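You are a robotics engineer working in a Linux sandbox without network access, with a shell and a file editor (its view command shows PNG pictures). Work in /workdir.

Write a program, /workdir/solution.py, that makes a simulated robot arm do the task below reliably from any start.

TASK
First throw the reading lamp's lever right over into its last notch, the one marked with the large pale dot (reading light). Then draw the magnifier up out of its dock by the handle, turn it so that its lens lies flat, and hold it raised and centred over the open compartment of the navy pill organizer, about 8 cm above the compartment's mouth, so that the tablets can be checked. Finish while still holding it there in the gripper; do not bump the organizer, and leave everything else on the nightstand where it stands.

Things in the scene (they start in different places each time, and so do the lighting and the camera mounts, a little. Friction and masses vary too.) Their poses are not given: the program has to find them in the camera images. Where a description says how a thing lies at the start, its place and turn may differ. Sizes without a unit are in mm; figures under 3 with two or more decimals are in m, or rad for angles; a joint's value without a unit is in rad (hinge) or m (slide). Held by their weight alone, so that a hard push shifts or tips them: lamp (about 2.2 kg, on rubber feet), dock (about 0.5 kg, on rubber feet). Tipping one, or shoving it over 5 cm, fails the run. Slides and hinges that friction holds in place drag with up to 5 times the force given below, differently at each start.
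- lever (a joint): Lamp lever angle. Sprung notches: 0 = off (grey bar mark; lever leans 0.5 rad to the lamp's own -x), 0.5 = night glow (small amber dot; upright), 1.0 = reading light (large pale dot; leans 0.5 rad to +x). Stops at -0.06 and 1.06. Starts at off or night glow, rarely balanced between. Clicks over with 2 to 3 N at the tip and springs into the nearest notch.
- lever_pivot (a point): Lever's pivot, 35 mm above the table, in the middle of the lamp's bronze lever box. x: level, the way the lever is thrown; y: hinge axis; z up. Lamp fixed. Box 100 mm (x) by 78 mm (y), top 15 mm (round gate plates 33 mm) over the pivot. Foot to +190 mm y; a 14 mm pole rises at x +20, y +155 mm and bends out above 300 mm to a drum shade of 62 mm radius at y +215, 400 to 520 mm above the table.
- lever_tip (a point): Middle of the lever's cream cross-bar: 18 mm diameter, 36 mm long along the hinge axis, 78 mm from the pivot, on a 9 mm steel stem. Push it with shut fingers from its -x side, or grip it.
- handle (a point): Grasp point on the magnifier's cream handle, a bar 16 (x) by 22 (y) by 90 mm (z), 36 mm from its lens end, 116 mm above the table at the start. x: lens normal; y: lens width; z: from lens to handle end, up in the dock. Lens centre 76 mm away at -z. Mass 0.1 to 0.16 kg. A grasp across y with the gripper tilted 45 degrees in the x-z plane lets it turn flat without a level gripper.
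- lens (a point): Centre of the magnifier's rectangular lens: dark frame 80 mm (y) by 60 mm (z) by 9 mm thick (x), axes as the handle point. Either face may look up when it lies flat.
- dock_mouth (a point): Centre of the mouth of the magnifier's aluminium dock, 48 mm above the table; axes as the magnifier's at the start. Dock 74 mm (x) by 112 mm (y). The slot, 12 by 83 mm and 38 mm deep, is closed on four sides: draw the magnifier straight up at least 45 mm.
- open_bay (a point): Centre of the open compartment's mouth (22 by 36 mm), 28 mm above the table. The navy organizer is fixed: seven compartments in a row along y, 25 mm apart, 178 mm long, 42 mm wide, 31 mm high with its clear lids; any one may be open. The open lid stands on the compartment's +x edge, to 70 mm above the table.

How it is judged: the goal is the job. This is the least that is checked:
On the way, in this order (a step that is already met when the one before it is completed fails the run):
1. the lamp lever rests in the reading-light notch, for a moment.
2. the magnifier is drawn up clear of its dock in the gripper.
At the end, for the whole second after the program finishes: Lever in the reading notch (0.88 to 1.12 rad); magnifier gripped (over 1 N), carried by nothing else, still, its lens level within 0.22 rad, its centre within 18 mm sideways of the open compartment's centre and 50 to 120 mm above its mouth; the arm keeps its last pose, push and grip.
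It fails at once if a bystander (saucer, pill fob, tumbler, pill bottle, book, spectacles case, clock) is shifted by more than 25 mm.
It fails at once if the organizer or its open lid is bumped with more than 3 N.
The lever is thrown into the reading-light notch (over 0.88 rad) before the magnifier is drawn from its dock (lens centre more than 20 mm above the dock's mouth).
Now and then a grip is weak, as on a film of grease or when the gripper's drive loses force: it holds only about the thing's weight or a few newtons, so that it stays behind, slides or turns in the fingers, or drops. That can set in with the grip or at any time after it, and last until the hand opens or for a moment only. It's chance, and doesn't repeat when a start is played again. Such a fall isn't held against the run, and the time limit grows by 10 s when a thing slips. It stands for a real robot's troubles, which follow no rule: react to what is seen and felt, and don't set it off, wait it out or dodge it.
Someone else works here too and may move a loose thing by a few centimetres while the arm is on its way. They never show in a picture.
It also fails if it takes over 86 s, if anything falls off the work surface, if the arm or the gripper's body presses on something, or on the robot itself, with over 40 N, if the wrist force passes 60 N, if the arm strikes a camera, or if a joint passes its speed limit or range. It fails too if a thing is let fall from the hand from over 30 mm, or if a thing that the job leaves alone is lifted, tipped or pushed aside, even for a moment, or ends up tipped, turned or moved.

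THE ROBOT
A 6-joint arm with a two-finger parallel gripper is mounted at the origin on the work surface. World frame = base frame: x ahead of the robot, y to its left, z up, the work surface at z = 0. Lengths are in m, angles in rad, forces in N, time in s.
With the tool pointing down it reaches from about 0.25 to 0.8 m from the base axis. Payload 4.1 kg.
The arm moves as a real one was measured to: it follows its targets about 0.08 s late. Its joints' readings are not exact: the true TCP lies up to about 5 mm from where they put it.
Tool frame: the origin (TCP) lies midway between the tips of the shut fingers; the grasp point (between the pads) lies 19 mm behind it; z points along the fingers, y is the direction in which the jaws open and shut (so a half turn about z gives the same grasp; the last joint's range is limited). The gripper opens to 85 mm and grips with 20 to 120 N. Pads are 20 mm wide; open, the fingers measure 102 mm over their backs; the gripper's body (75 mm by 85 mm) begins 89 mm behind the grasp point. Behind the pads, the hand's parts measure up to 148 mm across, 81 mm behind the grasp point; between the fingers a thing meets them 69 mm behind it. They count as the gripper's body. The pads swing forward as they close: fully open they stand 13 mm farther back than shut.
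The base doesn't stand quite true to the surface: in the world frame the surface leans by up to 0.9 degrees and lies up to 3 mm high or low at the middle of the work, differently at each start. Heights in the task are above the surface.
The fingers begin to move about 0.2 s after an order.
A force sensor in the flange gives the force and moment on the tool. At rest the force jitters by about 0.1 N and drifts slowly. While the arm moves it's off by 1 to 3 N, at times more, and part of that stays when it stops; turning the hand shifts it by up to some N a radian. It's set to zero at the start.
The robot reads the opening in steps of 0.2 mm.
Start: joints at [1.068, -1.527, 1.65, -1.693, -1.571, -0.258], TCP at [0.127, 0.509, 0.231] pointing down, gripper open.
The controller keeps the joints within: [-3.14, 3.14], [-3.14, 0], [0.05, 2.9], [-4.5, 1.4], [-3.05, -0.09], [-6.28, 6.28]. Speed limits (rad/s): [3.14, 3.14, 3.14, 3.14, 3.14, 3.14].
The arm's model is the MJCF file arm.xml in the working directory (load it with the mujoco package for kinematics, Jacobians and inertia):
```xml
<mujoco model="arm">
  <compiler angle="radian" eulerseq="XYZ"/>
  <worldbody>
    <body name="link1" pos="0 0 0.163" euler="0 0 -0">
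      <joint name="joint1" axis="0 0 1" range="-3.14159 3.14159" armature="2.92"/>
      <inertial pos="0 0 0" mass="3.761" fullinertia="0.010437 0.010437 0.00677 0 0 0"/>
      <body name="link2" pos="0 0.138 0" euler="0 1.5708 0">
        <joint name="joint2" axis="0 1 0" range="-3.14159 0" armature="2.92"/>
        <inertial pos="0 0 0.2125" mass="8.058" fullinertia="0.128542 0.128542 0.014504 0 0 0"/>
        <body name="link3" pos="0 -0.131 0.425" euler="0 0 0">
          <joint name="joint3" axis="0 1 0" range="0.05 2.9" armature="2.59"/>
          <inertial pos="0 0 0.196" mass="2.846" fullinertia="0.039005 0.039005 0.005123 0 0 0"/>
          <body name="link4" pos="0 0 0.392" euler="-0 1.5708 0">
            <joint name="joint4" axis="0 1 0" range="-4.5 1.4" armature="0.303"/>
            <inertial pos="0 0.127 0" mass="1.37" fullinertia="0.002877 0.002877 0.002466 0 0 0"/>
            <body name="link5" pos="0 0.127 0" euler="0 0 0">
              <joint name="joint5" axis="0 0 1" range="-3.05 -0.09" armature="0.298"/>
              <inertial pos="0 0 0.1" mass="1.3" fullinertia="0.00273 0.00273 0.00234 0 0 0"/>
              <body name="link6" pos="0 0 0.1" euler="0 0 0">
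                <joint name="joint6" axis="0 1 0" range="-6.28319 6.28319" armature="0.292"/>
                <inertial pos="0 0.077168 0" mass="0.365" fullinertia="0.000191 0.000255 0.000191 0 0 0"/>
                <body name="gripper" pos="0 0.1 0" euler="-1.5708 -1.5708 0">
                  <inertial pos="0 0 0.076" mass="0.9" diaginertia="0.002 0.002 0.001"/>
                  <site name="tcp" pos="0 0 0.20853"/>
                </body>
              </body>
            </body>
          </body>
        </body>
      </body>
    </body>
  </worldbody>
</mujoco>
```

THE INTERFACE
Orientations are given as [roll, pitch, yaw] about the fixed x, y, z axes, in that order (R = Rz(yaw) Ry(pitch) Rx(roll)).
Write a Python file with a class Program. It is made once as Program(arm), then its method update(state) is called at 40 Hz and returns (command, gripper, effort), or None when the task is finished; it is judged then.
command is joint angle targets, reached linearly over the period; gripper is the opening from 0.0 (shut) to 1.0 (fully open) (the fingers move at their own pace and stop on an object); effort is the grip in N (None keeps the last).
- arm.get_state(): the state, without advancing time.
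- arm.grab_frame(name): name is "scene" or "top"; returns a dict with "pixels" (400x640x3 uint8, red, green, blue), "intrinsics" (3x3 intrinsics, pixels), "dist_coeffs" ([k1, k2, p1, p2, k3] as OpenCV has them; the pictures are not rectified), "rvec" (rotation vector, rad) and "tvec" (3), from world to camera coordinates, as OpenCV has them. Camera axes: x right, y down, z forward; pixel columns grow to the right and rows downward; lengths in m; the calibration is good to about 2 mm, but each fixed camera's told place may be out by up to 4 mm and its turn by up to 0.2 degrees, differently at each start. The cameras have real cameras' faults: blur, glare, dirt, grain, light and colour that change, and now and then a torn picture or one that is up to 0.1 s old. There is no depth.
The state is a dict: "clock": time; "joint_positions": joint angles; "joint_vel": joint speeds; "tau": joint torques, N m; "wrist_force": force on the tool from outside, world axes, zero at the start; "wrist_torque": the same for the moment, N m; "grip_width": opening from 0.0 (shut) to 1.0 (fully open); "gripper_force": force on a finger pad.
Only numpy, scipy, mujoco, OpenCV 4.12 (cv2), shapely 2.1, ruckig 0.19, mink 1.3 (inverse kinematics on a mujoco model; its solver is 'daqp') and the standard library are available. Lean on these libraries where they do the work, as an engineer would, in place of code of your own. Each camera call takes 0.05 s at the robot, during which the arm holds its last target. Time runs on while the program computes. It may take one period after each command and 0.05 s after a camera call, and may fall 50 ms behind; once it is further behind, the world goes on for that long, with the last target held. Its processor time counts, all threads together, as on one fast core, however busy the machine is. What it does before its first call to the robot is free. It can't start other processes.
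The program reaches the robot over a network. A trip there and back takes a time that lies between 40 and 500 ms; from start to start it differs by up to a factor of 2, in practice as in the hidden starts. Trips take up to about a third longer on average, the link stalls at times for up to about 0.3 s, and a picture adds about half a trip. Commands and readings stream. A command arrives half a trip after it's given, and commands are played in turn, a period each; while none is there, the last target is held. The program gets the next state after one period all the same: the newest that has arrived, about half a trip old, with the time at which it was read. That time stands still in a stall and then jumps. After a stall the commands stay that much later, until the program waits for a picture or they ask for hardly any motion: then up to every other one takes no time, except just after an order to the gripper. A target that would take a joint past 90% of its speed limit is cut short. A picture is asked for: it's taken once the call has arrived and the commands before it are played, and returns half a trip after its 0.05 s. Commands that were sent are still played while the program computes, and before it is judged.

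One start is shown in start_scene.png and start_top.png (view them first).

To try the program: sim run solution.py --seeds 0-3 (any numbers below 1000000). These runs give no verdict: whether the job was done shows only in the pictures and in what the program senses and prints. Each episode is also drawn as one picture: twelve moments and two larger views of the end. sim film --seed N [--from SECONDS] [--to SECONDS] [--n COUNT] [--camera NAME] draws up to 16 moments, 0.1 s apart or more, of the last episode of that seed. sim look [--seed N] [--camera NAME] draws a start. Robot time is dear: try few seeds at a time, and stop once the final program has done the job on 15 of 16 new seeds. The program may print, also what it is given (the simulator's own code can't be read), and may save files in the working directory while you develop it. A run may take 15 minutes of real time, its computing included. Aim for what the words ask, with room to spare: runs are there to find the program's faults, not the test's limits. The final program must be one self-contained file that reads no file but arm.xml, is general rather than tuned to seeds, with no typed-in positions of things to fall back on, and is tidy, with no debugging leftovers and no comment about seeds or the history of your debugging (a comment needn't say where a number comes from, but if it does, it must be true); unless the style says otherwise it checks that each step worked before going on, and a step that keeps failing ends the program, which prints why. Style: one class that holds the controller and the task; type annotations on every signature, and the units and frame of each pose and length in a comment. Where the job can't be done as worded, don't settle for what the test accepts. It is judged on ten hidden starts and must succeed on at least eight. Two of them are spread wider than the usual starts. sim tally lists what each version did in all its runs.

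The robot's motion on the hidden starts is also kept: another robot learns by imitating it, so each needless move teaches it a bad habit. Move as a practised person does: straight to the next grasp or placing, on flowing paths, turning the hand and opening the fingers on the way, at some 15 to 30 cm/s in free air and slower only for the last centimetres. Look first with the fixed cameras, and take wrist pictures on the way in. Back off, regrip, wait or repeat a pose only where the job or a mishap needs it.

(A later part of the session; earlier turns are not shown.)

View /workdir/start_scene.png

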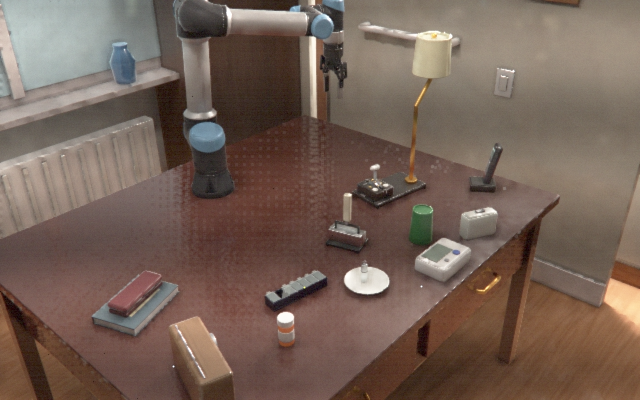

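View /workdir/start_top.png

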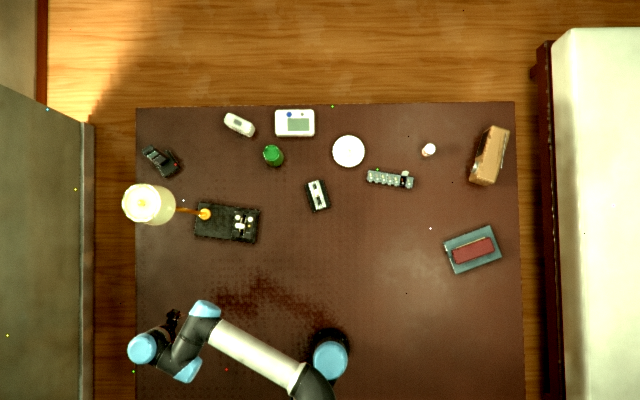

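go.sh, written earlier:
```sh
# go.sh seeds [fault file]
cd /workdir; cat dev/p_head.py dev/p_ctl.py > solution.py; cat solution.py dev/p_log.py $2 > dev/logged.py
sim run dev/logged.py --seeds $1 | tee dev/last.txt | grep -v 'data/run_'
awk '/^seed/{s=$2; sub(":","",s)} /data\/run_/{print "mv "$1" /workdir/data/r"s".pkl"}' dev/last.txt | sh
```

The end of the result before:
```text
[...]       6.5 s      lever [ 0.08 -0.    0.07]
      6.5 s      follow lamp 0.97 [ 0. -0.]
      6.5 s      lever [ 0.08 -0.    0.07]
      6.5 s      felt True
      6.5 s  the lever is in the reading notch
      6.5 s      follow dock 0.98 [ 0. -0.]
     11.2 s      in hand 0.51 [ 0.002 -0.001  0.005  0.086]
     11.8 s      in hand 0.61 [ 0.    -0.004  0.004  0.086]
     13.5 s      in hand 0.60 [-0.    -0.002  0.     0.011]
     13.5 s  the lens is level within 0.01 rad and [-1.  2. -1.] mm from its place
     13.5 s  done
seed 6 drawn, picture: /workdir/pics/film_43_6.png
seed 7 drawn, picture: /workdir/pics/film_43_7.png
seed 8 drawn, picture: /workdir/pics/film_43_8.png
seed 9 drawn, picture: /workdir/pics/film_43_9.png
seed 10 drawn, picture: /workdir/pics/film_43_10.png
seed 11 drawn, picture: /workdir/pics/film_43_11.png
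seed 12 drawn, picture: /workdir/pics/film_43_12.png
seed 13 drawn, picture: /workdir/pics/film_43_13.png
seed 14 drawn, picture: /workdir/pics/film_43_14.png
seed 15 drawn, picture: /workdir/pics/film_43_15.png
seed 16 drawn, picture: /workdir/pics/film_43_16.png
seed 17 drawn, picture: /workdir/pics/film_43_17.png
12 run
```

```bash
cd /workdir/dev; cat > lg.py <<'E'
from common import *
import sys
d=pickle.load(open(f'/workdir/data/r{sys.argv[1]}.pkl','rb'))
for l in d['log'][::int(sys.argv[4])]:
    if float(sys.argv[2])<l['clock']<float(sys.argv[3]): print(round(l['clock'],2),round(l['grip_width']*85,1),round(l['gripper_force'],1),l['wrist_force'].round(1),l['tcp'][:3,3].round(3),l['opening'])
E
python lg.py 14 8 10.6 4; cd ..; sim film --seed 16 --from 19 --to 21.4 --n 8; cd dev
cat > ih.py <<'E'
from common import *
from p_head import *
import sys
m=mujoco.MjModel.from_xml_path('../arm.xml'); c=mink.Configuration(m)
def fk(q): c.update(q); return c.get_transform_frame_to_world('tcp','site').as_matrix()
rows=[]
for s in sys.argv[1:]:
    d=pickle.load(open(f'/workdir/data/r{s}.pkl','rb')); row=[]
    for sh in d['shots']:
        if sh['held'] is None: continue
        for v in sh['views']:
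            M=fk(sh['state']['joint_positions'])@sh['held']; o=project(v,(M@(0,0,-.04,1))[None,:3])[0].astype(int)-(37,30); im=v['image'].copy()
            e=cv2.Canny(v['clear']*255,50,100)>0; im[e]=im[e]*.6+(0,100,0)
            im=cv2.resize(im[o[1]:o[1]+60,o[0]:o[0]+74],None,fx=5,fy=5,interpolation=cv2.INTER_CUBIC)
            for n,q in outlines(v,placed(MAGNIFIER,M)):
                for p in q: cv2.circle(im,((p-o+.5)*5).astype(int),1,(0,255,255))
            row.append(im)
    rows.append(np.hstack(([row[0]*0]*5+row)[-5:]))
save('z',np.vstack(rows))
E
python ih.py 6 8 9 11 12 17
```

View /workdir/pics/z.png

View /workdir/pics/film_43_16.png

```text
8.01 72.0 0.0 [0.6 1.6 2. ] [ 0.568 -0.158  0.103] 0.0
8.11 72.0 0.0 [ 0.7 -0.1  0.5] [ 0.569 -0.158  0.103] 0.0
8.31 43.7 0.0 [ 0.1 -0.3  0.7] [ 0.569 -0.158  0.103] 0.0
8.41 28.8 0.0 [-0.4  0.2  1. ] [ 0.569 -0.158  0.103] 0.0
8.51 17.7 81.4 [0.6 1.  3.3] [ 0.569 -0.158  0.103] 0.0
8.61 17.7 81.5 [0.6 1.1 3.1] [ 0.569 -0.158  0.106] 0.0
8.71 17.7 81.0 [1.1 1.1 2.4] [ 0.569 -0.158  0.114] 0.0
8.81 21.5 6.9 [ 1.9  0.7 -0.3] [ 0.569 -0.158  0.128] 0.0
8.91 21.5 6.9 [ 2.1  0.1 -1.8] [ 0.569 -0.158  0.145] 0.0
9.01 21.5 6.9 [ 1.7 -0.  -1.1] [ 0.569 -0.158  0.164] 0.0
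9.11 21.5 7.0 [ 0.2  0.6 -2.8] [ 0.569 -0.158  0.183] 0.0
9.21 21.5 6.6 [ 0.5 -0.1 -1.1] [ 0.568 -0.158  0.2  ] 0.0
9.31 21.4 5.8 [-1.1  0.6 -0.6] [ 0.568 -0.157  0.206] 0.0
9.53 0.0 0.0 [0.7 0.2 1.4] [ 0.568 -0.157  0.206] 0.0
9.62 0.0 0.0 [0.1 0.  0.2] [ 0.568 -0.157  0.206] 0.052
9.72 0.0 0.0 [0.3 0.  0.3] [ 0.568 -0.157  0.206] 0.052
9.82 0.0 0.0 [0.1 0.  0.2] [ 0.568 -0.157  0.206] 0.052
9.93 0.0 0.0 [-0.1 -0.1  0. ] [ 0.568 -0.157  0.206] 0.052
10.03 9.6 0.0 [ 0.1 -0.  -0.1] [ 0.568 -0.157  0.206] 0.052
10.12 24.6 0.0 [ 0.  -0.1  0.1] [ 0.568 -0.157  0.206] 0.052
picture: /workdir/pics/part_1_16.png
```

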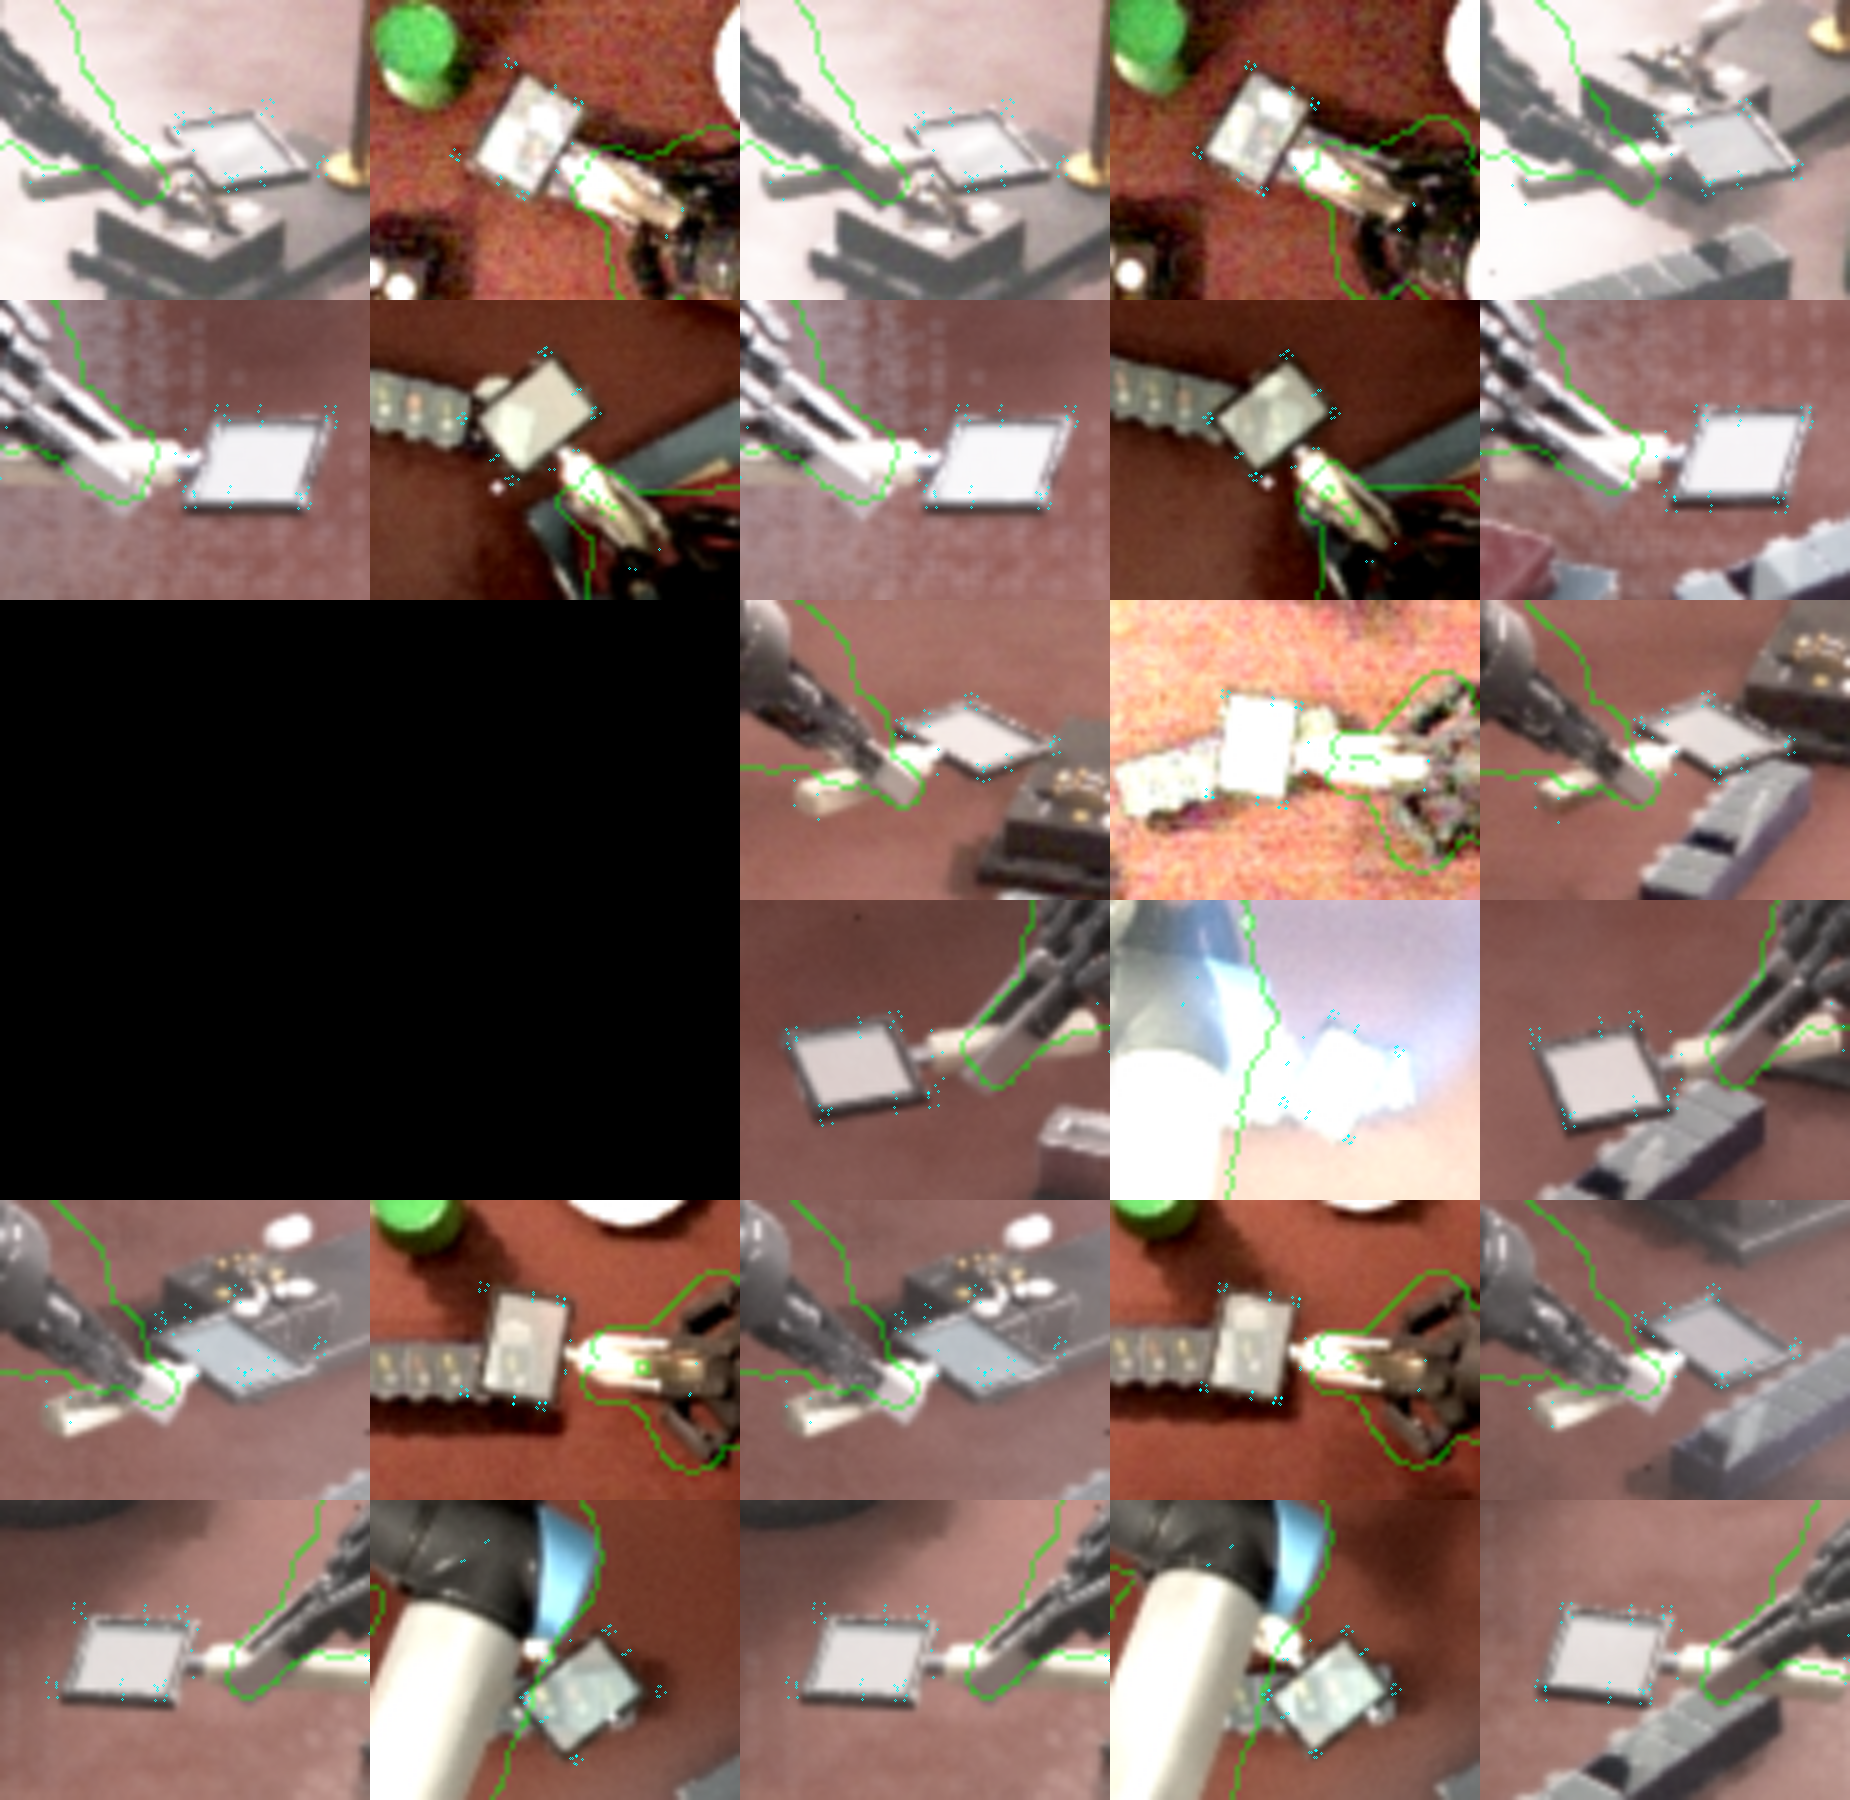

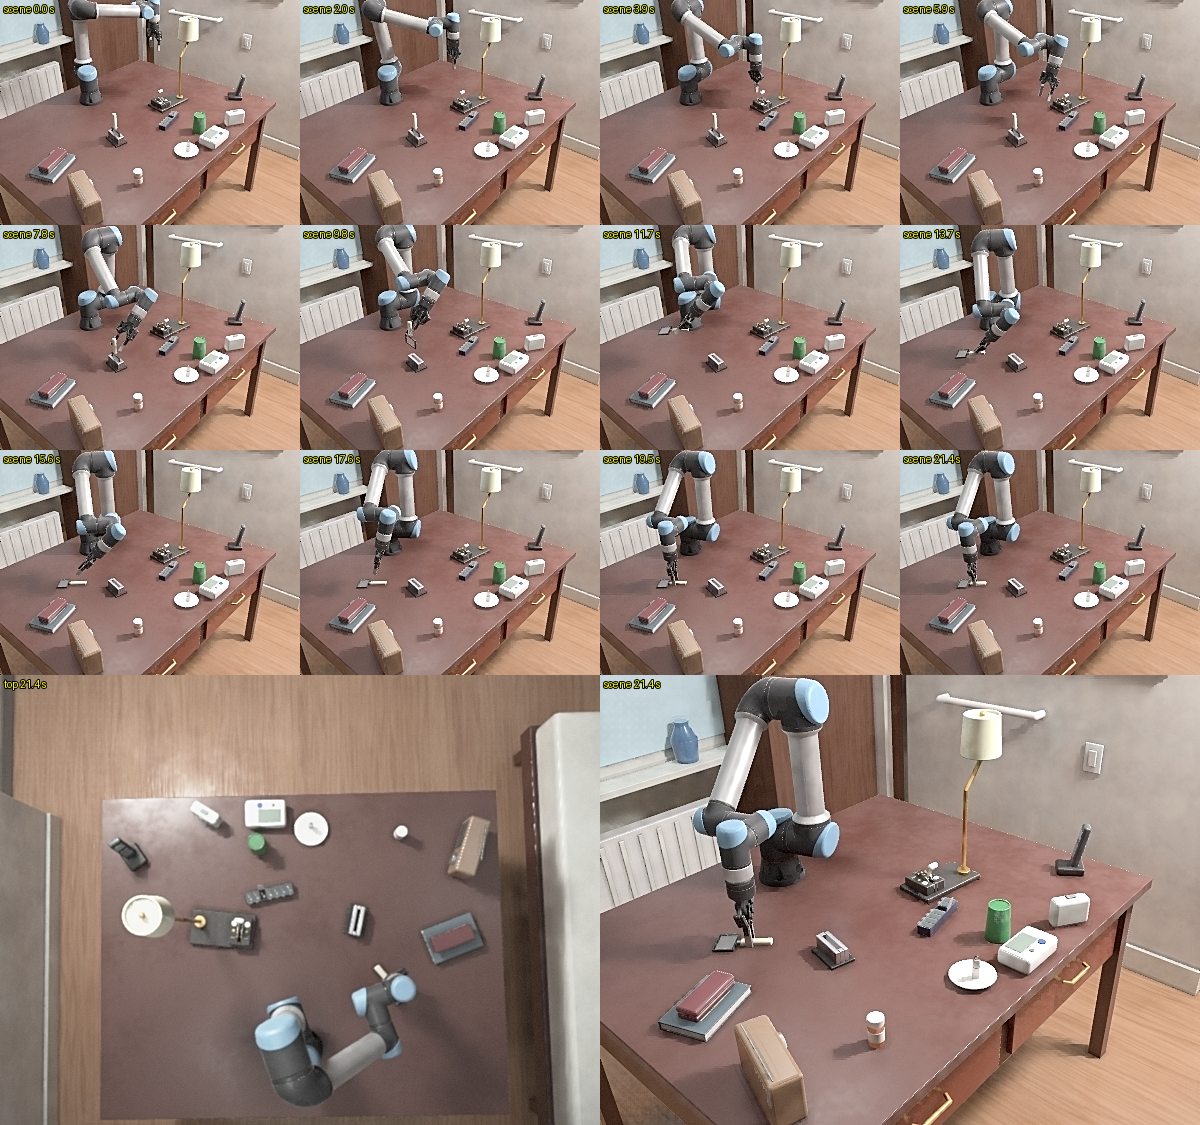

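```bash
cd /workdir; cat > dev/x_touch.py <<'E'

_Q = Program
class Program(_Q):
    def run(self):
        self.joints = np.array(self.state["joint_positions"], float); self.tcp = self.forward(self.joints)
        self.survey()
        T=self.tcp.copy(); T[:3,3]=(0.33,-0.05,0.2); yield from self.glide([(T,FAST,NARROW)]); T[2,3]=0.016
        for w in (0.052,0.018):
            yield from self.glide([(T,NEAR,w)]); yield from self.wait_for(lambda:False,1.0)
            self.history.clear(); f0=self.state['wrist_force'].copy()
            yield from self.glide([(self.moved(-0.03*UP),0.003,w)],self.bump_guard(4,0)); yield from self.wait_for(lambda:False,0.6)
            print(w,self.tcp[2,3],[(round(self.forward(s['joint_positions'])[2,3]*1e3,1),round((s['wrist_force']-f0)[2],1)) for s in list(self.history)[-40::3]])
        yield from self.glide([(T,NEAR,w)])
E
sh dev/go.sh 16-17 dev/x_touch.py | sed 's/np.float64//g'
cd dev; cat > t4.py <<'E'
from common import *
from p_head import *
import time
cv2.setNumThreads(1)
TR={0:(.631,.24),1:(.559,.394),2:(.56,.451),3:(.45,.322),4:(.458,.308),5:(.655,.274),6:(.537,.236),7:(.483,.349),8:(.607,.287),9:(.506,.355),10:(.509,.287),11:(.439,.405),12:(.374,.321),13:(.63,.302),14:(.563,.338),15:(.601,.379)}
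TOP=[p for p in LAMP if p[1][:,2].min()>.045 and p[1][:,2].max()<.052 and (p[2] is None or p[2][2]>.5)]
for s in range(16):
    d=load(s); o=[]
    for cam,pt,h in (('top',LAMP,.035),('top',TOP,.05),('scene',TOP,.05)):
        r=[]
        for k in range(4):
            C=search(make_view(d[cam][k:k+1]),pt,h,WORK_AREA,FULL_TURN,12)
            r.append(next((i for i,c in enumerate(C) if np.linalg.norm(c[:2]-TR[s])<.02),99))
        o.append(r)
    print(s,o)
E
OMP_NUM_THREADS=1 python t4.py
```

```text
seed 16: ran (19.75 s, 0.52 s of it while the program computed)
  peaks (forces smoothed over 0.04 s; joint_speed as a share of its limit): {'wrist_N': 36.4, 'joint_speed': 0.32}
  printed:
      0.5 s      0.76 0.64 0.63 0.75 0.52
      0.5 s      lever [0.13 0.03 0.67]
      0.5 s  lamp at [ 0.417  0.222  0.001 -0.125], lever at 0.5 rad, dock at [ 0.467 -0.209  0.     1.35 ], open compartment at [0.568 0.134]
    0.052 0.0011109846922835558 [((2.7), (0.5)), ((2.5), (-0.0)), ((2.3), (-0.1)), ((2.1), (-0.2)), ((1.9), (5.6)), ((1.8), (11.5)), ((1.7), (21.0)), ((1.7), (28.1)), ((1.7), (29.0)), ((1.7), (28.7)), ((1.7), (28.7)), ((1.7), (28.5)), ((1.7), (28.6)), ((1.7), (28.7))]
    0.018 0.004710984692283515 [((6.3), (1.2)), ((6.1), (0.9)), ((5.9), (0.8)), ((5.6), (0.8)), ((5.5), (7.8)), ((5.4), (17.4)), ((5.4), (27.3)), ((5.3), (34.3)), ((5.3), (35.1)), ((5.3), (34.6)), ((5.3), (34.3)), ((5.3), (34.6)), ((5.3), (34.5)), ((5.3), (34.5))]
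seed 17: ran (22.02 s, 0.46 s of it while the program computed)
  peaks (forces smoothed over 0.04 s; joint_speed as a share of its limit): {'wrist_N': 34.12, 'joint_speed': 0.32}
  printed:
      0.5 s      0.75 0.43 0.65 0.77 0.55
      0.5 s      lever [0.54 0.04 0.11]
      0.5 s  lamp at [ 0.55   0.262  0.002 -0.195], lever at 0.0 rad, dock at [ 0.479 -0.07  -0.002  1.441], open compartment at [ 0.476 -0.325]
    0.052 -0.002264015307716496 [((-0.6), (0.2)), ((-0.9), (0.1)), ((-1.1), (0.1)), ((-1.3), (1.2)), ((-1.4), (7.2)), ((-1.6), (13.2)), ((-1.6), (22.1)), ((-1.7), (29.0)), ((-1.7), (30.2)), ((-1.7), (29.7)), ((-1.7), (29.7)), ((-1.7), (29.5)), ((-1.7), (29.5)), ((-1.7), (29.7))]
    0.018 0.0014109846922834915 [((3.0), (1.2)), ((2.8), (1.1)), ((2.6), (1.3)), ((2.3), (1.1)), ((2.2), (6.6)), ((2.1), (15.5)), ((2.0), (23.9)), ((2.0), (32.3)), ((2.0), (32.8)), ((2.0), (32.3)), ((2.0), (32.3)), ((2.0), (32.3)), ((2.0), (32.3)), ((2.0), (32.3))]
seed 16 drawn, picture: /workdir/pics/film_45_16.png
seed 17 drawn, picture: /workdir/pics/film_45_17.png
2 run
0 [[0, 0, 0, 0], [99, 99, 99, 99], [99, 99, 99, 99]]
1 [[0, 0, 0, 0], [2, 3, 2, 2], [0, 0, 0, 0]]
2 [[0, 0, 0, 0], [99, 1, 6, 11], [99, 99, 0, 99]]
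3 [[0, 0, 0, 0], [5, 1, 4, 2], [0, 0, 0, 0]]
4 [[0, 0, 0, 0], [0, 99, 99, 0], [4, 4, 3, 4]]
5 [[0, 0, 0, 0], [99, 99, 99, 99], [99, 99, 99, 99]]
6 [[0, 0, 0, 0], [1, 1, 1, 1], [99, 99, 99, 99]]
7 [[0, 0, 0, 0], [4, 0, 99, 0], [99, 99, 99, 99]]
8 [[0, 0, 0, 0], [0, 0, 0, 0], [0, 0, 0, 0]]
9 [[1, 0, 0, 1], [11, 8, 9, 99], [0, 0, 0, 0]]
10 [[0, 0, 0, 0], [0, 1, 0, 0], [0, 0, 0, 0]]
11 [[1, 6, 1, 0], [99, 99, 99, 99], [0, 0, 0, 0]]
12 [[0, 0, 0, 0], [4, 4, 4, 4], [99, 99, 99, 99]]
13 [[0, 0, 0, 1], [5, 99, 7, 99], [0, 1, 0, 1]]
14 [[0, 0, 0, 0], [7, 9, 7, 7], [0, 0, 0, 0]]
15 [[0, 0, 0, 0], [1, 2, 1, 1], [0, 0, 0, 0]]
```

```bash
cd /workdir/dev; python - <<'E'
from ed import F
h=F('p_head.py')
h.rep("0.28, 0.14, 0.07, 0.008","0.28, 0.14, 0.07, 0.002")
h.rep("TOOL_LENGTH =","PAD_SWING = 0.004  # m that the pads move forward as they close from NARROW\nTOOL_LENGTH =")
h.span("LAMP = (box","DOCK = box",'''LEVER_BOX = (box("bronze box", (-50, 50), (-39, 39), (17, 50)) + box("slot", (-48, 48), (-5, 5), (49.9, 50))
             + [patch for y in (-24, 24)
                for patch in rod("pale", (25, y, 50), (25, y, 51), 10.5) + rod("brass dot", (0, y, 50), (0, y, 51), 5.5)])
LAMP = (box("bronze", (-65, 65), (-50, 190), (2, 17)) + rod("brass", (20, 155, 24), (20, 155, 30), 21)
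        + rod("pole", (20, 155, 30), (20, 155, 300), 7) + LEVER_BOX
        + box("steel gate", (-20, 20), (-9.5, -6.5), (58, 64)) + box("steel gate", (-20, 20), (6.5, 9.5), (58, 64)))
''')
h.save()
c=F('p_ctl.py')
c.span("            views = self.look(frames=1 + attempt)\n            count","        else:\n            raise RuntimeError(\"the lamp, the dock",'''            views = self.look(frames=1 + attempt)
            top, count = views[0], 5 + 2 * attempt
            guesses = search(top, FULL_DOCK, 0.05, WORK_AREA, HALF_TURN, count)
            dock_score, self.dock, views = locate(views, FULL_DOCK, guesses, 0.5, 1.2, 0.003)

            guesses = search(top, LAMP, 0.035, WORK_AREA, FULL_TURN, count)
            if attempt:  # glare may hide the lamp from above
                guesses += search(views[1], LEVER_BOX, 0.05, WORK_AREA, FULL_TURN, 3)
            lamp_score, self.lamp, lamp_views = locate(views, LAMP, guesses, 0.38, 0.5, 0.003)

            guesses = search(top, ORGANIZER, 0.03, WORK_AREA, HALF_TURN, count)
            _, row, row_views = locate(views, ORGANIZER, guesses, 0.6, 0.5, 0.003)
            *_, (runner_up, _), (bay_score, self.bay) = sorted(
                (likeness(row_views, on_table(organizer_with(bay))(row)), bay) for bay in BAY_PITCH * np.arange(-3, 4))
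            self.organizer = locate(views, organizer_with(self.bay), [row], 0.6, 0.5, 0.003)[1]

            margins = np.array([dock_score, lamp_score, bay_score, bay_score - runner_up]) / (0.44, 0.3, 0.55, 0.05)
            self.debug(f"margins {margins.round(2)} {(self.organizer - row).round(4)}")
            if margins.min() > 1 - 0.1 * attempt:
                break
''')
c.rep("        self.bay = bays[-1][1]\n","")
c.span('''        self.note(f"lamp at {self.lamp''',"    def read_lever",'''        self.note(f"lamp at {millimetres(self.lamp[:2])} with its lever at {self.lever} rad, dock at "
                  f"{millimetres(self.dock[:2])}, open compartment at {millimetres(self.over_bay(0)[:2])}")

''')
c.rep("{np.round(1000 * error)} mm from","{millimetres(error)} from")
c.rep("{spot[:2].round(2)}","{millimetres(spot[:2])}")
c.rep("{self.fallen[:3, 3].round(3)}","{millimetres(self.fallen[:3, 3])}")
h=F('p_head.py'); h.rep("def box(paint",'''def millimetres(lengths: Array) -> str:
    """Lengths (m) as text."""
    return f"({', '.join(str(round(1000 * length)) for length in lengths)}) mm"


def box(paint'''); h.save()
c.span("    def see_in_hand","    def see_loose",'''    def see_in_hand(self, glance: bool = False) -> float | None:
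        """Update the magnifier's pose in the fingers; return how far it has turned (rad), None if unseen.

        With `glance`, the scene camera alone will do if it shows that nothing has slipped.
        """
        def slid(slip: Array) -> Array:  # slip: x, y, z (m, magnifier frame), then a turn about its y (rad)
            return pose(rotvec=(0, slip[3], 0)) @ pose(slip[:3])

        def shape(slip: Array) -> list[Patch]:
            return placed(MAGNIFIER, expected @ slid(slip))

        def refined(guess: Array) -> tuple[float, Array]:
            slip, corrected = fit(views, shape, guess, (0.002, 0.002, 0.002, 0.03), (0.005, 0.004, 0.015, 0.3), 0.4)
            return likeness(corrected, shape(slip)), slip

        views: list[View] = []
        for cameras, frames, sure in [(["scene"], 1, 0.4)] * glance + [(["top"] if glance else CAMERAS, 1, 0.3), (CAMERAS, 2, 0.22)]:
            views = self.look(cameras, frames) + (views if cameras == ["top"] else [])
            expected = self.forward(self.state["joint_positions"]) @ self.held
            score, slip = refined(np.zeros(4))
            self.debug(f"in hand {score:.2f} {slip.round(3)}")
            if len(views) == 1 and (abs(slip[3]) > 0.08 or np.linalg.norm(slip[:3]) > 0.01):
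                continue
            if len(views) == 2 and score < 0.5:
                turns = -np.sign(expected[2, 0]) * np.radians(np.arange(-20, 111, 10))
                guesses = [np.array([0, 0, z, turn]) for turn in turns for z in np.arange(-0.048, 0.013, 0.012)]
                guesses.sort(key=lambda guess: -likeness(views, shape(guess)))
                other = max((refined(guess) for guess in guesses[:3]), key=lambda result: result[0])
                self.debug(f"in hand, searched {other[0]:.2f} {other[1].round(3)}")
                if other[0] > score + 0.06:
                    score, slip = other
            if score > sure:
                self.held = self.held @ slid(slip)
                return float(abs(slip[3]))
        return None

''')
c.span("    def grasps(self)","        held = np.linalg.inv(self.tcp)",'''    def grasps(self) -> list[Array]:
        """TCP poses (world frame) across the handle's width: tilted at the dock, else from above."""
        magnifier = self.resting()
        if self.fallen is None:
            grasps = [pose(rotvec=(0, lean * 0.75 * np.pi, 0)) @ pose(PAD_SETBACK * UP) for lean in (-1, 1)]
        else:
            down = np.arctan2(-magnifier[2, 0], -magnifier[2, 2])
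            grasps = [pose(along * UP, (0, down, 0)) @ pose(0.002 * UP) for along in (-0.012, 0.008, 0.028)]
        return [self.nearer_grip(magnifier @ grasp) for grasp in grasps]

    def approach(self, clear: Array) -> Steps:
        """Choose a grasp, and go by the TCP pose `clear` (world frame) to stand off from it, opening on the way."""
        opening, grasps = WIDE if self.fallen is None else NARROW, self.grasps()
        without = ["lever"] if self.opening == SHUT else []
        if self.fallen is not None:  # as near the lens as the things round it allow
            gaps = [self.clearance(self.spheres(joints, opening), grasp, self.obstacles()) if joints is not None else -1
                    for grasp in grasps for joints in [self.reach(grasp)]]
            grasps = [grasps[int(np.argmax(np.minimum(gaps, 0.01)))]]
        routes = [[clear] + way for grasp in grasps for way in self.ways(clear, grasp @ pose(-STANDOFF * UP))]
        route = self.best_route(routes, opening, without=without)
        self.aim = np.linalg.inv(self.resting()) @ route[-1] @ pose(STANDOFF * UP)
        yield from self.travel(route, self.opening, opening)

    def feel_down(self, goal: Array) -> Steps:
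        """Lower the open fingers round a fallen magnifier's handle, to a TCP pose (world frame) or as near
        it as leaves them room to close above the table, which is felt for."""
        opening, on_top = self.opening, goal[2, 3] > self.dock[2] + 0.016
        legs = [(goal @ pose(-0.045 * UP), NEAR, opening), (goal @ pose(-0.002 * UP), 0.4 * SLOW, opening)]
        touched = not (yield from self.glide(legs, self.bump_guard(4.0, 3.0)))
        if not touched and not on_top:
            yield from self.wait_for(lambda: False, 0.4)
            touched = not (yield from self.glide([(goal @ pose((PAD_SWING + 0.001) * UP), CREEP, opening)],
                                                 self.bump_guard(3.0, 0.0)))
        if touched or not on_top:
            lowest = self.forward(self.state["joint_positions"]) if touched else self.tcp
            yield from self.glide([(lowest @ pose(-(PAD_SWING + 0.0015) * UP), NEAR, opening)])

    def grasp(self) -> Steps:
        """Close in on the handle and grip it; return the route for carrying it, or None without a firm grip."""
        goal, opening = self.resting() @ self.aim, self.opening
        standoff = goal @ pose(-STANDOFF * UP)
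        if self.fallen is None:
            aside = np.linalg.norm((np.linalg.inv(goal) @ self.tcp)[:2, 3]) > 0.008
            legs = [(goal @ pose(-0.06 * UP), NEAR, opening)] if aside else []
            legs += [(goal @ pose(-0.008 * UP), NEAR, opening), (goal, NEAR, SHUT)]
            if not (yield from self.glide(legs, self.bump_guard(6.0))) and self.opening != SHUT:
                self.note("the fingers ran into something")
                yield from self.glide([(standoff, NEAR, opening)])
                return None
        else:
            yield from self.feel_down(goal)
''')
c.rep('''        self.held: Array | None = None''','''        self.aim = np.eye(4)  # the chosen grasp: a TCP pose in the magnifier's frame
        self.held: Array | None = None''')
c.rep('''    def spheres(self''','''    def reach(self, tcp: Array) -> Array | None:
        """Joint angles (rad) for a far TCP pose (world frame) as a straight move gets there, or None."""
        joints = self.joints
        for share in np.linspace(0.1, 1, 10):
            joints = self.inverse(between(self.tcp, tcp, share), joints)
            if joints is None:
                break
        return joints

    def spheres(self''')
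c.save()
E
cat > x_slip.py <<'E'

_Q = Program
class Program(_Q):
    """grease emulation: from AT s after the grip, for DUR s or until the hand opens, barely squeeze"""
    t0=None; over=False; n=0
    def update(self, state):
        if self.t0 is None and state['gripper_force']>50 and self.held is not None: self.t0=self.n
        self.n+=1
        on = self.t0 is not None and not self.over and AT<(self.n-self.t0)*.025<AT+DUR
        if on and self.opening>0: self.over=True; on=False
        real=state['gripper_force']
        if self.t0 is not None and not self.over and state['grip_width']>.1 and (self.n-self.t0)*.025<AT+DUR+1: state=dict(state,gripper_force=80.0)
        if on and self.n%20==0: print('      real grip',round(real,1),round(state['grip_width']*85,2))
        c=super().update(state)
        if c is not None and on: c=(c[0],W/85,c[2])
        return c
    def look(self,*a,**k):
        v=super().look(*a,**k)
        if self.t0 is not None and not self.over and self.state['grip_width']>.1: self.state=dict(self.state,gripper_force=80.0)
        return v
E
(cat x_slip.py; echo "AT=1.0; DUR=99; W=21.8") > x1.py; cd ..; sh dev/go.sh 18-20 dev/x1.py | grep -v 'costs\|lever \[\|follow'
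```

```text
seed 18: ran (36.4 s, 2.88 s of it while the program computed)
  peaks (forces smoothed over 0.04 s; joint_speed as a share of its limit): {'wrist_N': 10.22, 'joint_speed': 0.43}; upsets: ['lamp was moved 35 mm at 2.2 s']
  printed:
      0.6 s      margins [1.77 1.86 1.41 4.89] [0.0004 0.0003 0.0005 0.0068]
      0.6 s  lamp at (389, 295) mm with its lever at 0.5 rad, dock at (400, -208) mm, open compartment at (600, -2) mm
      3.5 s  the lamp stands 35 mm from where it was
      3.5 s      0.55 [ 4.188e-01  3.130e-01 -3.000e-04 -3.275e-01]
      7.5 s      felt True
      7.5 s  the lever is in the reading notch
          real grip 12.1 21.35
          real grip 2.3 21.87
     11.5 s      in hand 0.09 [ 0.001  0.001 -0.01   0.033]
     11.8 s      in hand 0.11 [-0.    -0.001  0.001  0.008]
     11.8 s      in hand, searched 0.24 [ 0.001 -0.003  0.009  0.601]
     13.5 s      in hand 0.11 [-0.    -0.001  0.001  0.006]
     13.5 s      in hand, searched 0.23 [ 0.001 -0.003  0.009  0.601]
     13.5 s  the magnifier has turned 0.60 rad in the fingers
     13.5 s  laying the magnifier down at (385, 5) mm to grip it afresh
      2.8]
          real grip 2.7 21.87
          real grip 3.1 21.87
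          real grip 3.1 21.87
     15.9 s      in hand -0.02 [ 0.    -0.001 -0.007 -0.129]
     15.9 s      in hand, searched 0.23 [-1.00e-03 -0.00e+00 -7.00e-03  1.84e+00]
     17.7 s      in hand -0.03 [-0.    -0.001 -0.007 -0.124]
     17.7 s      in hand, searched 0.23 [-0.002 -0.    -0.007  1.876]
          real grip 3.1 21.87
          real grip 3.1 21.87
          real grip 3.7 21.87
          real grip 1.2 21.87
     22.2 s      docked -0.20 [ 4.020e-01 -2.090e-01 -1.000e-03 -1.578e+00]
     22.2 s      loose [0.39, 0.43, 0.74] [ 0.382 -0.027 -0.002 -1.739 -0.074  0.013]
     22.2 s  the magnifier lies at (382, -27, 6) mm
     23.9 s      still there 1.00 [ 0. -0.]
     33.3 s      in hand 0.55 [ 0.002  0.001 -0.002  0.021]
     34.9 s      in hand 0.69 [-0.     0.     0.    -0.003]
     34.9 s  the lens is level within 0.00 rad and (0, 0, 0) mm from its place
     34.9 s  done
seed 19: ran (32.38 s, 2.76 s of it while the program computed)
  peaks (forces smoothed over 0.04 s; joint_speed as a share of its limit): {'wrist_N': 7.86, 'joint_speed': 0.46}
  printed:
      0.5 s      margins [1.8  1.77 1.4  4.8 ] [-0.0007  0.0008 -0.0003 -0.0001]
      0.5 s  lamp at (530, 345) mm with its lever at 0.5 rad, dock at (592, 32) mm, open compartment at (599, -263) mm
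      6.7 s      felt True
      6.7 s  the lever is in the reading notch
          real grip 7.9 21.52
          real grip 1.9 21.87
     10.7 s      in hand -0.12 [-0.    -0.    -0.001  0.046]
     11.0 s      in hand 0.18 [-0.001  0.003  0.006  0.054]
     11.0 s      in hand, searched 0.47 [-0.002  0.002  0.001  0.6  ]
     11.0 s  the magnifier has turned 0.60 rad in the fingers
     11.0 s  laying the magnifier down at (410, -250) mm to grip it afresh
      3.8]
          real grip 2.6 21.87
          real grip 2.6 21.87
          real grip 2.6 21.87
     13.4 s      in hand 0.31 [-0.001  0.003  0.005 -0.117]
     13.4 s      in hand, searched 0.46 [-0.001  0.001  0.002  0.514]
          real grip 2.6 21.87
          real grip 2.6 21.87
          real grip 2.6 21.87
          real grip 2.7 21.87
     18.0 s      docked -0.20 [0.591 0.032 0.    1.303]
     18.0 s      loose [0.24, 0.45, 0.73] [ 3.84e-01 -2.90e-01 -1.00e-03 -2.11e+00 -5.90e-02  4.00e-03]
     18.0 s  the magnifier lies at (384, -290, 7) mm
     20.1 s      still there 1.00 [ 0. -0.]
     29.2 s      in hand 0.65 [ 0.    -0.     0.001 -0.002]
     30.9 s      in hand 0.69 [ 0.001 -0.001  0.    -0.006]
     30.9 s  the lens is level within 0.01 rad and (-1, 1, -1) mm from its place
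     30.9 s  done
seed 20: stopped at 37.84 s: the program stopped with an error, or used up its computing time (37.84 s, 4.0 s of it while the program computed)
  peaks (forces smoothed over 0.04 s; joint_speed as a share of its limit): {'wrist_N': 7.53, 'joint_speed': 0.55}; upsets: ['lamp was moved 26 mm at 2.0 s']
  printed:
    Traceback (most recent call last):
      File "/workdir/dev/logged.py", line 1172, in update
        c=super().update(state)
      File "/workdir/dev/logged.py", line 1157, in update
        pickle.dump(dict(log=self.log,shots=self.shots,notes=self.notes),open(name,'wb'))
        ~~~~~~~~~~~^^^^^^^^^^^^^^^^^^^^^^^^^^^^^^^^^^^^^^^^^^^^^^^^^^^^^^^^^^^^^^^^^^^^^^
    OSError: [Errno 27] File too large
      0.5 s      margins [1.9  2.01 1.41 4.85] [0.0001 0.0001 0.0004 0.0004]
      0.5 s  lamp at (481, 273) mm with its lever at 0.5 rad, dock at (617, -11) mm, open compartment at (555, -339) mm
      3.3 s  the lamp stands 27 mm from where it was
      3.3 s      0.66 [ 0.4604  0.2898 -0.0019 -0.1723]
      6.3 s      felt True
      6.3 s  the lever is in the reading notch
          real grip 80.4 18.77
          real grip 3.6 21.87
          real grip 3.6 21.87
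          real grip 2.9 21.87
     10.9 s      in hand -0.10 [ 0.    -0.    -0.004 -0.092]
     11.2 s      in hand -0.07 [ 0.    -0.    -0.005 -0.099]
     11.2 s      in hand, searched 0.18 [-0.001  0.001 -0.026  0.401]
     13.0 s      in hand -0.08 [ 0.     0.    -0.006 -0.093]
     13.0 s      in hand, searched 0.17 [-0.     0.001 -0.035  0.605]
     13.0 s  the magnifier is not held as it should be
     13.0 s  laying the magnifier down at (365, -265) mm to grip it afresh
      2.4]
          real grip 3.2 21.87
          real grip 3.2 21.87
          real grip 3.2 21.87
     15.6 s      in hand -0.07 [-0.001  0.001 -0.002 -0.093]
     15.6 s      in hand, searched 0.18 [ 1.000e-03  1.000e-03 -2.000e-03  1.063e+00]
     17.2 s      in hand -0.02 [-0.001  0.    -0.    -0.08 ]
     17.2 s      in hand, searched 0.19 [ 2.000e-03  1.000e-03 -1.100e-02  1.098e+00]
          real grip 3.2 21.87
          real grip 3.2 21.87
          real grip 3.2 21.87
          real grip 2.0 21.87
     21.4 s      docked -0.16 [ 6.180e-01 -1.100e-02 -1.000e-03 -1.635e+00]
     21.4 s      loose [0.16, 0.47, 0.68] [ 0.397 -0.242  0.001  0.688  0.042 -0.012]
     24.3 s      docked -0.16 [ 6.180e-01 -1.000e-02 -1.000e-03 -1.636e+00]
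     24.3 s      loose [0.15, 0.48, 0.76] [ 0.397 -0.241  0.001  0.692  0.037 -0.007]
     24.3 s  the magnifier lies at (397, -241, 9) mm
     27.0 s      still there 1.00 [ 0. -0.]
     36.2 s      in hand 0.59 [ 0.    -0.    -0.002  0.005]
     37.8 s      in hand 0.60 [-0.    -0.    -0.     0.003]
     37.8 s  the lens is level within 0.00 rad and (0, 0, 0) mm from its place
     37.8 s  done
seed 18 drawn, picture: /workdir/pics/film_48_18.png
seed 19 drawn, picture: /workdir/pics/film_48_19.png
seed 20 drawn, picture: /workdir/pics/film_48_20.png
3 run
```

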